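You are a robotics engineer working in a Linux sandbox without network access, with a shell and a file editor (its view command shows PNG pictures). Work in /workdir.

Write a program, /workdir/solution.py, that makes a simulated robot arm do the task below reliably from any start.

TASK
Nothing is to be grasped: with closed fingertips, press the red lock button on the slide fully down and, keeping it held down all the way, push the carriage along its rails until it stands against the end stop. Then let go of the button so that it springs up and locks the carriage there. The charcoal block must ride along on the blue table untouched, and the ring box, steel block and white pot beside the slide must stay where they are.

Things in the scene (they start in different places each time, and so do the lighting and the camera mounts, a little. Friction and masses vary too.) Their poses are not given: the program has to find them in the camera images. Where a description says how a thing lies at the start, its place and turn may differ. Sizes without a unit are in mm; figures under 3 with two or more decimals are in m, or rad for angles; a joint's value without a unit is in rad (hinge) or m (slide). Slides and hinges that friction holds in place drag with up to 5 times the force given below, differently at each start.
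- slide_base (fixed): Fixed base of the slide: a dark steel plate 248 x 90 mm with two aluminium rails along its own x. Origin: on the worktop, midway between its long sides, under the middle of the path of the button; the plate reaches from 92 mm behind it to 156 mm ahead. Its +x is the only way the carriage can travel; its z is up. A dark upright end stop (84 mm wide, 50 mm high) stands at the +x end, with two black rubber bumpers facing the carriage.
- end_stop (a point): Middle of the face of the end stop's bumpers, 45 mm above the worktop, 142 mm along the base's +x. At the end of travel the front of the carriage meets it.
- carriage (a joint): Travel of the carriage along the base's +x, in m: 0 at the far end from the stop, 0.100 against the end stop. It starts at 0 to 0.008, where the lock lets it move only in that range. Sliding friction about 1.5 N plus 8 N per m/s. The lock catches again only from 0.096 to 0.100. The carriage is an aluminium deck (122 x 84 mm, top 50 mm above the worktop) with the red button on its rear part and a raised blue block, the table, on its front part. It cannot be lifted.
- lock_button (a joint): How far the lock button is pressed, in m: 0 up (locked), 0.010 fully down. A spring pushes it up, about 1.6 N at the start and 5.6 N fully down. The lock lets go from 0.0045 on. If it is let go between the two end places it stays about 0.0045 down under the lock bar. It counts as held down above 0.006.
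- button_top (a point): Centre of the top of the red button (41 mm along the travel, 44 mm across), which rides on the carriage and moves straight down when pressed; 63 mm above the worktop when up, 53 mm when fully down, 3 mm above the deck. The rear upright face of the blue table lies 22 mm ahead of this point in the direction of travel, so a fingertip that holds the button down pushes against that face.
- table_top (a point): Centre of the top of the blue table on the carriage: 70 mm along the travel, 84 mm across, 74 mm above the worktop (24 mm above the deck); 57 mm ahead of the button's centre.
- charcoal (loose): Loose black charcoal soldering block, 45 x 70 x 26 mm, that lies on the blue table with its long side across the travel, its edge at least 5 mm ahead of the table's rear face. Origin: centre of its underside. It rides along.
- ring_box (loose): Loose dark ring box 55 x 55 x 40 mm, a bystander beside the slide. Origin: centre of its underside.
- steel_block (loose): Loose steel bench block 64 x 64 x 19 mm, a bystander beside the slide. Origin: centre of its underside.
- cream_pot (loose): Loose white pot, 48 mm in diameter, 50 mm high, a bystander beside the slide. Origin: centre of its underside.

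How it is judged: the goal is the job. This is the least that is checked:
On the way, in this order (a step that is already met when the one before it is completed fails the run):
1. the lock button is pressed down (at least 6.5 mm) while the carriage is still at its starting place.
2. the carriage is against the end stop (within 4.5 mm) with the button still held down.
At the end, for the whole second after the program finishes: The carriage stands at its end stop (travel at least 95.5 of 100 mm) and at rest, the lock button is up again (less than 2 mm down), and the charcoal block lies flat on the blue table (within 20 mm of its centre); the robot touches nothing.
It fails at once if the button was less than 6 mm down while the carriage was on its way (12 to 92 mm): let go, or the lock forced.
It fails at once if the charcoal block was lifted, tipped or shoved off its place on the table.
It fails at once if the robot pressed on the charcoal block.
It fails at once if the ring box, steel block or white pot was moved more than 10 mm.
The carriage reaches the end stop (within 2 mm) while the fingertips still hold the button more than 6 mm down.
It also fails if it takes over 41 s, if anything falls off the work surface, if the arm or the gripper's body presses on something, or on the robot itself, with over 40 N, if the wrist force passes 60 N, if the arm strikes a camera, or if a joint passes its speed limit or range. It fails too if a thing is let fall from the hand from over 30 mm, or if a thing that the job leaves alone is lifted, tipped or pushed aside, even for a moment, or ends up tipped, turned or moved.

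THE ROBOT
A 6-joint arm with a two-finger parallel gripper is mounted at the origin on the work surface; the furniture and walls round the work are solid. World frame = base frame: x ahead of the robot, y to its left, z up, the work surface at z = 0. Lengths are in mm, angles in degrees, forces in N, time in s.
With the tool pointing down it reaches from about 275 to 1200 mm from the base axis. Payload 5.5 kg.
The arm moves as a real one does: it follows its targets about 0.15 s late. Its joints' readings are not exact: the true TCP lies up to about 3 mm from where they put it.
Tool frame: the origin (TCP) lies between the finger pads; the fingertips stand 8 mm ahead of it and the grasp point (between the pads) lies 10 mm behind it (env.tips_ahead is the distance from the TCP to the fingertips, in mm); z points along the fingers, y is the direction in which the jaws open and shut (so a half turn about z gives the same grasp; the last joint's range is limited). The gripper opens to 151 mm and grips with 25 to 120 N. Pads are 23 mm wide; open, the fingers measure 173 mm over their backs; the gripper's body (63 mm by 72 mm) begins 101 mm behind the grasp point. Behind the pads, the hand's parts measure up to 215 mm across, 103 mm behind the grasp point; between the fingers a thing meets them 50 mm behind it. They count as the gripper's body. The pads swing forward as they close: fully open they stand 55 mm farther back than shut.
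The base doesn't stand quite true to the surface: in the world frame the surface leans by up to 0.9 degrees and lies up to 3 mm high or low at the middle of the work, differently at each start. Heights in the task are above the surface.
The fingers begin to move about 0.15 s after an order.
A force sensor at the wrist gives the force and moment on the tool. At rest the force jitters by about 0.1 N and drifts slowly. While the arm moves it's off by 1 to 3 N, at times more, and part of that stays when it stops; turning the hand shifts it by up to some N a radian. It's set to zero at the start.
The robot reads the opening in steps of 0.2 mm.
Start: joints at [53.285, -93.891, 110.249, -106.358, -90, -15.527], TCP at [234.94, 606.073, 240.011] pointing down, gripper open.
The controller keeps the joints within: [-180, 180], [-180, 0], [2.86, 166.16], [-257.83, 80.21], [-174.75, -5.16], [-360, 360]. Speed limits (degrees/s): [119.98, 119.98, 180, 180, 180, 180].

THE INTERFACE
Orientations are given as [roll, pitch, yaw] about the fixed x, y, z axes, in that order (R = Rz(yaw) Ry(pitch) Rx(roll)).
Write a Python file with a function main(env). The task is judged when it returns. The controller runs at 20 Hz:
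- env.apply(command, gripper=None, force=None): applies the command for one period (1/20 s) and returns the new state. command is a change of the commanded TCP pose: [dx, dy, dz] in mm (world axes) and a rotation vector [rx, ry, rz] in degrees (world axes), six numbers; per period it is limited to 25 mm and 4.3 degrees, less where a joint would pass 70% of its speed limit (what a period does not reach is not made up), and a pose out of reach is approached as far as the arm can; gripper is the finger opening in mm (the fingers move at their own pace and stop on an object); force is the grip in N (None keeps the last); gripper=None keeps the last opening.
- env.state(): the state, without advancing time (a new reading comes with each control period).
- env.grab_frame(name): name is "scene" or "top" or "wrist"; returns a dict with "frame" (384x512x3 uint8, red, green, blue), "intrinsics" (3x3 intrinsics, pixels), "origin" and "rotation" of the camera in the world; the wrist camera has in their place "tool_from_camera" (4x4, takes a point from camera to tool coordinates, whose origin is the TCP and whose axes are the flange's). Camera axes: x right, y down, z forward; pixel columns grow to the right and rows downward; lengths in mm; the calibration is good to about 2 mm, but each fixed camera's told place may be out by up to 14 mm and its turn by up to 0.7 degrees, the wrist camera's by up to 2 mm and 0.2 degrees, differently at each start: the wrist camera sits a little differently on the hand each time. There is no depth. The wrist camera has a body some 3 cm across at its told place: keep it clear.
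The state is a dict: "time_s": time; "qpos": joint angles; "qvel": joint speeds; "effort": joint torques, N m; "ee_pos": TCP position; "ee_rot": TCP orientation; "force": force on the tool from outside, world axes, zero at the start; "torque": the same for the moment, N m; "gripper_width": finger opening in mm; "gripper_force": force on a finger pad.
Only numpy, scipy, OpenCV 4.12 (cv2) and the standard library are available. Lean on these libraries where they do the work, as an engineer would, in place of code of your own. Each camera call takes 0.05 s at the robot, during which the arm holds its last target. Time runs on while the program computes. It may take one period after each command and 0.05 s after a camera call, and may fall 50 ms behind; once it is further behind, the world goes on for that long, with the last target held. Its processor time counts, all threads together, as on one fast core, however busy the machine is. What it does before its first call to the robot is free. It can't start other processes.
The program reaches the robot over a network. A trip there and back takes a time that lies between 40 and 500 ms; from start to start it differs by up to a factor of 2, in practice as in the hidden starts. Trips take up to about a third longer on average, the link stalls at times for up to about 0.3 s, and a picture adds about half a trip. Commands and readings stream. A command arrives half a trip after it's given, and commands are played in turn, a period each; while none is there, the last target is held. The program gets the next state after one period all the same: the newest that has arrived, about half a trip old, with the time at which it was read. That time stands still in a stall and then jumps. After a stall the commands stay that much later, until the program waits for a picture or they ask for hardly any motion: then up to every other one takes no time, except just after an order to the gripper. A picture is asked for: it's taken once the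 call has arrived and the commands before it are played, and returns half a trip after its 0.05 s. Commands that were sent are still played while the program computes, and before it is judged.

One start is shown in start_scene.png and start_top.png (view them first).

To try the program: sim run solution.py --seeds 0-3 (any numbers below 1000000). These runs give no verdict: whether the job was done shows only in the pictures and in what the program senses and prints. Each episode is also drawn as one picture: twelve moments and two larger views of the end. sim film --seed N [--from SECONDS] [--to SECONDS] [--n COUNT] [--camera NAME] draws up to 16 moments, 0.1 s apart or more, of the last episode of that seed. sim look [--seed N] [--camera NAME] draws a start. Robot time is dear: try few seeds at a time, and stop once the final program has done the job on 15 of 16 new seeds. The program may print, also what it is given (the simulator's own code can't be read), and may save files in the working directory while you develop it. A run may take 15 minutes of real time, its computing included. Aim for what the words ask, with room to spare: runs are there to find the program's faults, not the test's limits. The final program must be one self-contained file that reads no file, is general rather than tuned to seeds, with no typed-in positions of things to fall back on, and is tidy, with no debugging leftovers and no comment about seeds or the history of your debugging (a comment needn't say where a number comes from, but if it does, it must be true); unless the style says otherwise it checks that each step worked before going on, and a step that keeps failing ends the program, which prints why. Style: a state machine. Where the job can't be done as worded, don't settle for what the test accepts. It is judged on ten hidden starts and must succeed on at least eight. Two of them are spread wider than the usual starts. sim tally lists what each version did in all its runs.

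View /workdir/start_scene.png

View /workdir/start_top.png

```bash
cd /workdir; ls -la; sim --help; sim run --help; nproc
```

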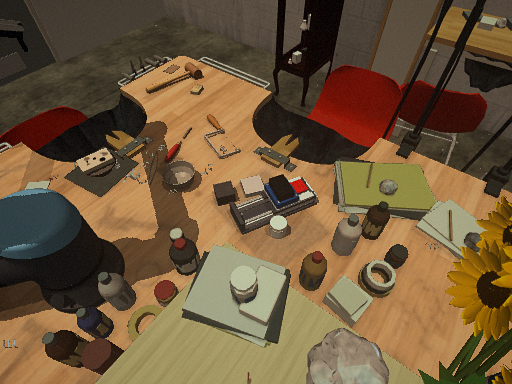

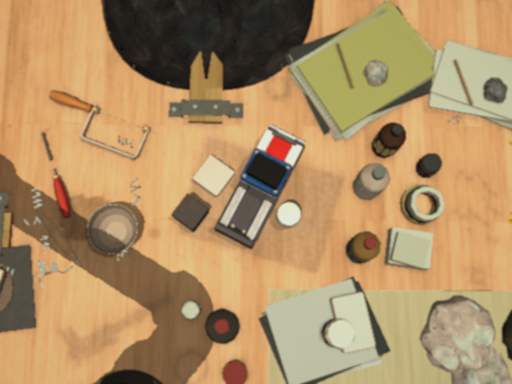

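```text
total 632
drwxr-xr-x  3 agent agent   4096 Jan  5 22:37 .
drwxr-xr-x 23 root  root    4096 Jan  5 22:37 ..
drwxr-xr-x  2 agent agent   4096 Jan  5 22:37 pics
-rw-r--r--  1 agent agent 354115 Jan  1  1970 start_scene.png
-rw-r--r--  1 agent agent 275003 Jan  1  1970 start_top.png
usage: sim [-h] {run,look,film,tally} ...

positional arguments:
  {run,look,film,tally}

options:
  -h, --help            show this help message and exit
usage: sim run [-h] [--seeds SEEDS] [--film] program

positional arguments:
  program

options:
  -h, --help     show this help message and exit
  --seeds SEEDS
  --film
4
```

```bash
cd /workdir; sim look --help; sim film --help; for s in 1 2 3 4 5 6 7 8; do sim look --seed $s --camera top; done; sim look --seed 1 --camera wrist; ls pics
```

```text
usage: sim look [-h] [--seed SEED] [--camera CAMERA]

options:
  -h, --help       show this help message and exit
  --seed SEED
  --camera CAMERA
usage: sim film [-h] [--seed SEED] [--from START] [--to STOP] [--n N]
                [--camera CAMERA]

options:
  -h, --help       show this help message and exit
  --seed SEED
  --from START
  --to STOP
  --n N
  --camera CAMERA
picture: /workdir/pics/look_1.png
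picture: /workdir/pics/look_2.png
picture: /workdir/pics/look_3.png
picture: /workdir/pics/look_4.png
picture: /workdir/pics/look_5.png
picture: /workdir/pics/look_6.png
picture: /workdir/pics/look_7.png
picture: /workdir/pics/look_8.png
picture: /workdir/pics/look_9.png
look_1.png
look_2.png
look_3.png
look_4.png
look_5.png
look_6.png
look_7.png
look_8.png
look_9.png
```

```bash
cd /workdir; python3 -c "
import cv2,numpy as np
I=[cv2.imread(f'pics/look_{i}.png') for i in range(1,10)]
print([i.shape for i in I])
cv2.imwrite('m.png',np.vstack([np.hstack(I[k:k+3]) for k in (0,3,6)]))"
```

View /workdir/m.png

```text
[(384, 512, 3), (384, 512, 3), (384, 512, 3), (384, 512, 3), (384, 512, 3), (384, 512, 3), (384, 512, 3), (384, 512, 3), (384, 512, 3)]
```

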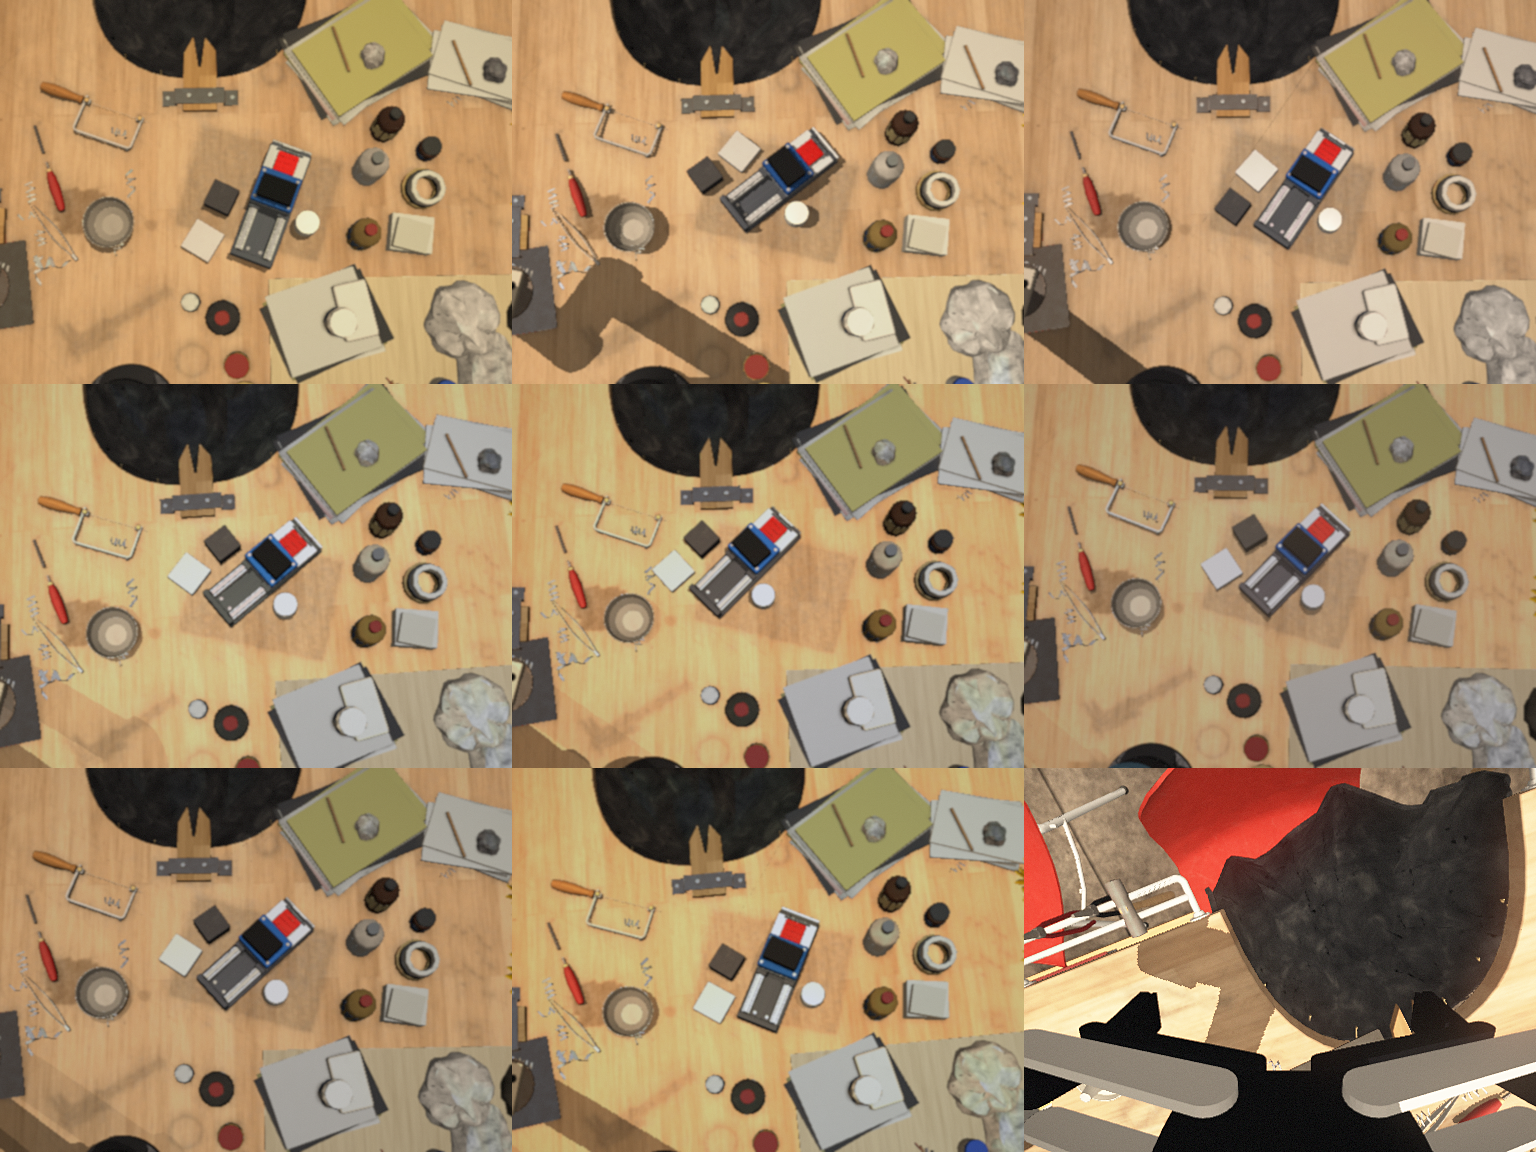

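```bash
cd /workdir; mkdir -p d; cat > p0.py <<'E'
import numpy as np, cv2, pickle
def main(env):
    np.set_printoptions(precision=3,suppress=True)
    print(env.state(), env.tips_ahead)
    F={}
    for n in ('top','scene','wrist'):
        f=env.grab_frame(n);F[n]=f
        print(n,{k:v for k,v in f.items() if k!='frame'}, env.state()['time_s'])
    for i in range(50):
        s=env.apply([0]*6,gripper=0)
        if i%4==0: print(s['time_s'],s['gripper_width'],s['gripper_force'],s['force'],s['ee_pos'])
    F['w2']=env.grab_frame('wrist')
    cv2.imwrite('d/w.png',F['w2']['frame'][...,::-1])
    pickle.dump(F,open('d/p0.pk','wb'))
E
sim run p0.py --seeds 1
```

```text
seed 1: ran (4.41 s)
  peaks (forces smoothed over 0.04 s; joint_speed as a share of its limit): {'wrist_N': 0.23, 'joint_speed': 0.0}
  printed:
    {'time_s': 0.0, 'qpos': array([  53.285,  -93.89 ,  110.249, -106.358,  -90.   ,  -15.527]), 'qvel': array([-0.013,  0.017, -0.108,  0.043,  0.019,  0.051]), 'effort': array([ -0.671, -39.965, -47.294,  -4.54 ,  -0.036,   0.006]), 'ee_pos': array([234.94 , 606.074, 240.009]), 'ee_rot': array([180.   ,  -0.   ,  68.812]), 'force': array([0., 0., 0.]), 'torque': array([0.012, 0.008, 0.004]), 'gripper_force': 0.0, 'gripper_width': 150.91100000000003} 8.0
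    top {'intrinsics': array([[670.661,   0.   , 245.865],
           [  0.   , 670.661, 187.667],
           [  0.   ,   0.   ,   1.   ]]), 'origin': array([ 204.694, -212.725, 1356.107]), 'rotation': array([-170.548,    0.046,  -91.074])} 0.125
    scene {'intrinsics': array([[306.158,   0.   , 255.52 ],
           [  0.   , 306.158, 190.431],
           [  0.   ,   0.   ,   1.   ]]), 'origin': array([  24.214, -527.086,  718.393]), 'rotation': array([-140.039,    0.685,  -55.642])} 0.2667
    wrist {'intrinsics': array([[311.204,   0.   , 257.293],
           [  0.   , 311.204, 194.759],
           [  0.   ,   0.   ,   1.   ]]), 'tool_from_camera': array([[  -0.   ,   -0.951,   -0.309,   82.999],
           [   1.   ,    0.   ,   -0.001,   -4.061],
           [   0.001,   -0.309,    0.951, -216.175],
           [   0.   ,    0.   ,    0.   ,    1.   ]])} 0.4167
    0.4583 150.91100000000003 0.0 [-0.276 -0.264 -0.222] [234.936 606.068 240.001]
    0.6667 147.934 0.0 [-0.206  0.156  0.041] [234.948 606.082 240.025]
    0.8667 121.599 0.0 [ 0.052 -0.021  0.082] [234.947 606.072 240.009]
    1.0667 83.356 0.0 [ 0.06   0.066 -0.332] [234.934 606.072 240.005]
    1.2667 51.067 0.0 [-0.101 -0.137  0.206] [234.935 606.076 240.008]
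    1.4667 19.236 0.0 [ 0.096  0.173 -0.039] [234.949 606.069 240.006]
    1.6667 0.0 0.0 [ 0.085 -0.019  0.04 ] [234.943 606.074 240.013]
    1.8667 -0.0 0.0 [-0.271  0.256  0.077] [234.943 606.071 240.014]
    2.0667 -0.0 0.0 [-0.319  0.136 -0.033] [234.933 606.075 240.009]
    2.2667 0.0 0.0 [ 0.002 -0.135  0.159] [234.937 606.073 240.013]
    2.4583 0.0 0.0 [-0.185  0.06   0.   ] [234.935 606.075 240.015]
    2.6667 -0.0 0.0 [-0.024  0.002 -0.057] [234.94  606.071 240.012]
    2.8667 -0.0 0.0 [-0.209  0.281  0.08 ] [234.937 606.07  240.011]
seed 1 drawn, picture: /workdir/pics/film_1_1.png
1 run
```

View /workdir/d/w.png

View /workdir/pics/film_1_1.png

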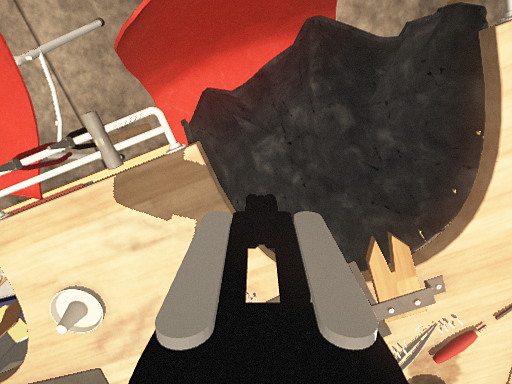

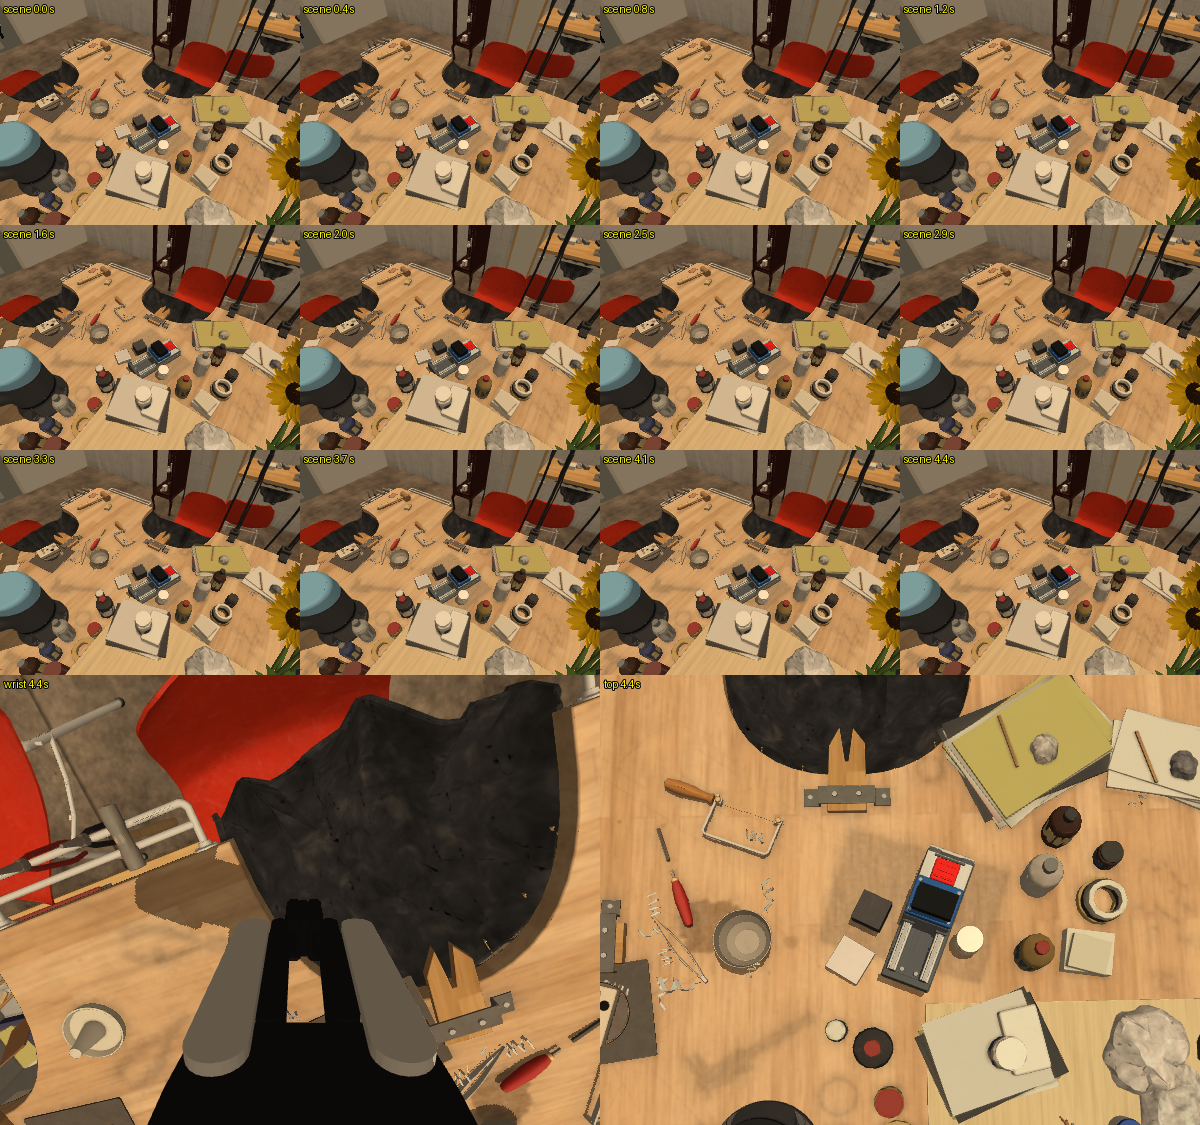

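```bash
cd /workdir; cat > p1.py <<'E'
import numpy as np, cv2, pickle
from scipy.spatial.transform import Rotation as R
def eul(a): return R.from_euler('xyz',a,degrees=True)
def onplane(f,uv,z):
    d=eul(f['rotation']).apply(np.linalg.solve(f['intrinsics'],[*uv,1]));o=f['origin']
    return o+d*(z-o[2])/d[2]
def move(env,p,r,T):
    s=env.state();dp=p-s['ee_pos'];dr=(r*eul(s['ee_rot']).inv()).as_rotvec(degrees=True)
    u=np.linspace(0,1,int(T*20)+1)
    for k in np.diff(u**3*(10-15*u+6*u*u)): env.apply(np.r_[dp,dr]*k,gripper=0)
    for i in range(14): s=env.apply([0]*6)
    print(s['time_s'],s['ee_pos']-p,s['force'],s['qpos'])
def main(env):
    np.set_printoptions(precision=2,suppress=True)
    f=env.grab_frame('top');h=cv2.cvtColor(f['frame'],cv2.COLOR_RGB2HSV)
    red=cv2.inRange(h,(0,150,90),(6,255,255))|cv2.inRange(h,(172,150,90),(180,255,255))
    blue=cv2.inRange(h,(95,110,50),(120,255,255))
    n,l,st,c=cv2.connectedComponentsWithStats(red)
    b=np.argwhere(blue)[:,::-1]
    i=max((i for i in range(1,n) if st[i,4]>200),key=lambda i:(np.linalg.norm(b-c[i],axis=1)<55).sum())
    bb=cv2.minAreaRect(b[np.linalg.norm(b-c[i],axis=1)<60].astype(np.float32))
    B=onplane(f,c[i],63);T=onplane(f,bb[0],74);d=(T-B)*[1,1,0];print(B,d,np.linalg.norm(d));d/=np.linalg.norm(d)
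    r=eul([180,0,np.degrees(np.arctan2(-d[1],-d[0]))])
    out=[f]
    for back,up,T in((70,150,4),(70,75,1),(40,75,1)):
        move(env,B-back*d+[0,0,up],r,T)
        w=env.grab_frame('wrist');w['s']=env.state();out.append(w)
    pickle.dump(out,open('d/p1_%d.pk'%B[0],'wb'))
E
sim run p1.py --seeds 1-2;sim run p1.py --seeds 6; python3 -c "
import pickle,glob,cv2,numpy as np
cv2.imwrite('m.png',np.vstack([np.hstack([w['frame'][...,::-1] for w in pickle.load(open(f,'rb'))[1:]]) for f in sorted(glob.glob('d/p1_*'))]))"
```

View /workdir/m.png

```text
seed 1: ran (10.05 s)
  peaks (forces smoothed over 0.04 s; joint_speed as a share of its limit): {'wrist_N': 0.73, 'joint_speed': 0.55}
  printed:
    [ 468.31 -294.66   63.  ] [-54.93  21.17   0.  ] 58.873826467651526
    4.8167 [-0. -0. -0.] [-0.44  0.58 -0.32] [ -47.18  -95.86  114.87 -109.01  -90.    -26.1 ]
    6.6833 [ 0.    0.01 -0.  ] [-0.67  0.2  -0.18] [ -47.18  -92.73  120.22 -117.49  -90.    -26.1 ]
    8.55 [ 0.  0. -0.] [-0.07  0.21  0.33] [ -48.51  -95.74  122.96 -117.22  -90.    -27.43]
seed 2: ran (10.01 s)
  peaks (forces smoothed over 0.04 s; joint_speed as a share of its limit): {'wrist_N': 0.75, 'joint_speed': 0.57}
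  printed:
    [ 521.24 -327.76   63.  ] [-36.51  46.16   0.  ] 58.852565760456976
    4.9167 [-0.01 -0.   -0.01] [0.19 0.11 0.23] [ -48.9   -89.92  109.28 -109.35  -90.      2.76]
    6.7333 [-0.01  0.   -0.01] [-0.14 -0.36  0.18] [ -48.9   -86.92  114.39 -117.47  -90.      2.76]
    8.5667 [-0.01 -0.01 -0.  ] [ 0.07 -0.28  0.11] [ -48.77  -89.65  117.21 -117.56  -90.      2.89]
seed 1 drawn, picture: /workdir/pics/film_3_1.png
seed 2 drawn, picture: /workdir/pics/film_3_2.png
2 run
seed 6: ran (10.08 s)
  peaks (forces smoothed over 0.04 s; joint_speed as a share of its limit): {'wrist_N': 2.16, 'joint_speed': 0.56}
  printed:
    [ 526.6  -334.57   63.  ] [-43.49  40.02   0.  ] 59.09781483048683
    4.8167 [-0.   -0.   -0.01] [-0.03 -0.41  0.13] [ -48.    -88.88  108.23 -109.34  -90.     -5.38]
    6.7083 [ 0.   -0.    0.01] [-0.14 -0.39  0.38] [ -48.    -85.91  113.3  -117.39  -90.     -5.38]
    8.575 [-0.    0.01 -0.01] [-0.06 -0.35  0.01] [ -48.25  -88.71  116.26 -117.55  -90.     -5.63]
seed 6 drawn, picture: /workdir/pics/film_4_6.png
1 run
```

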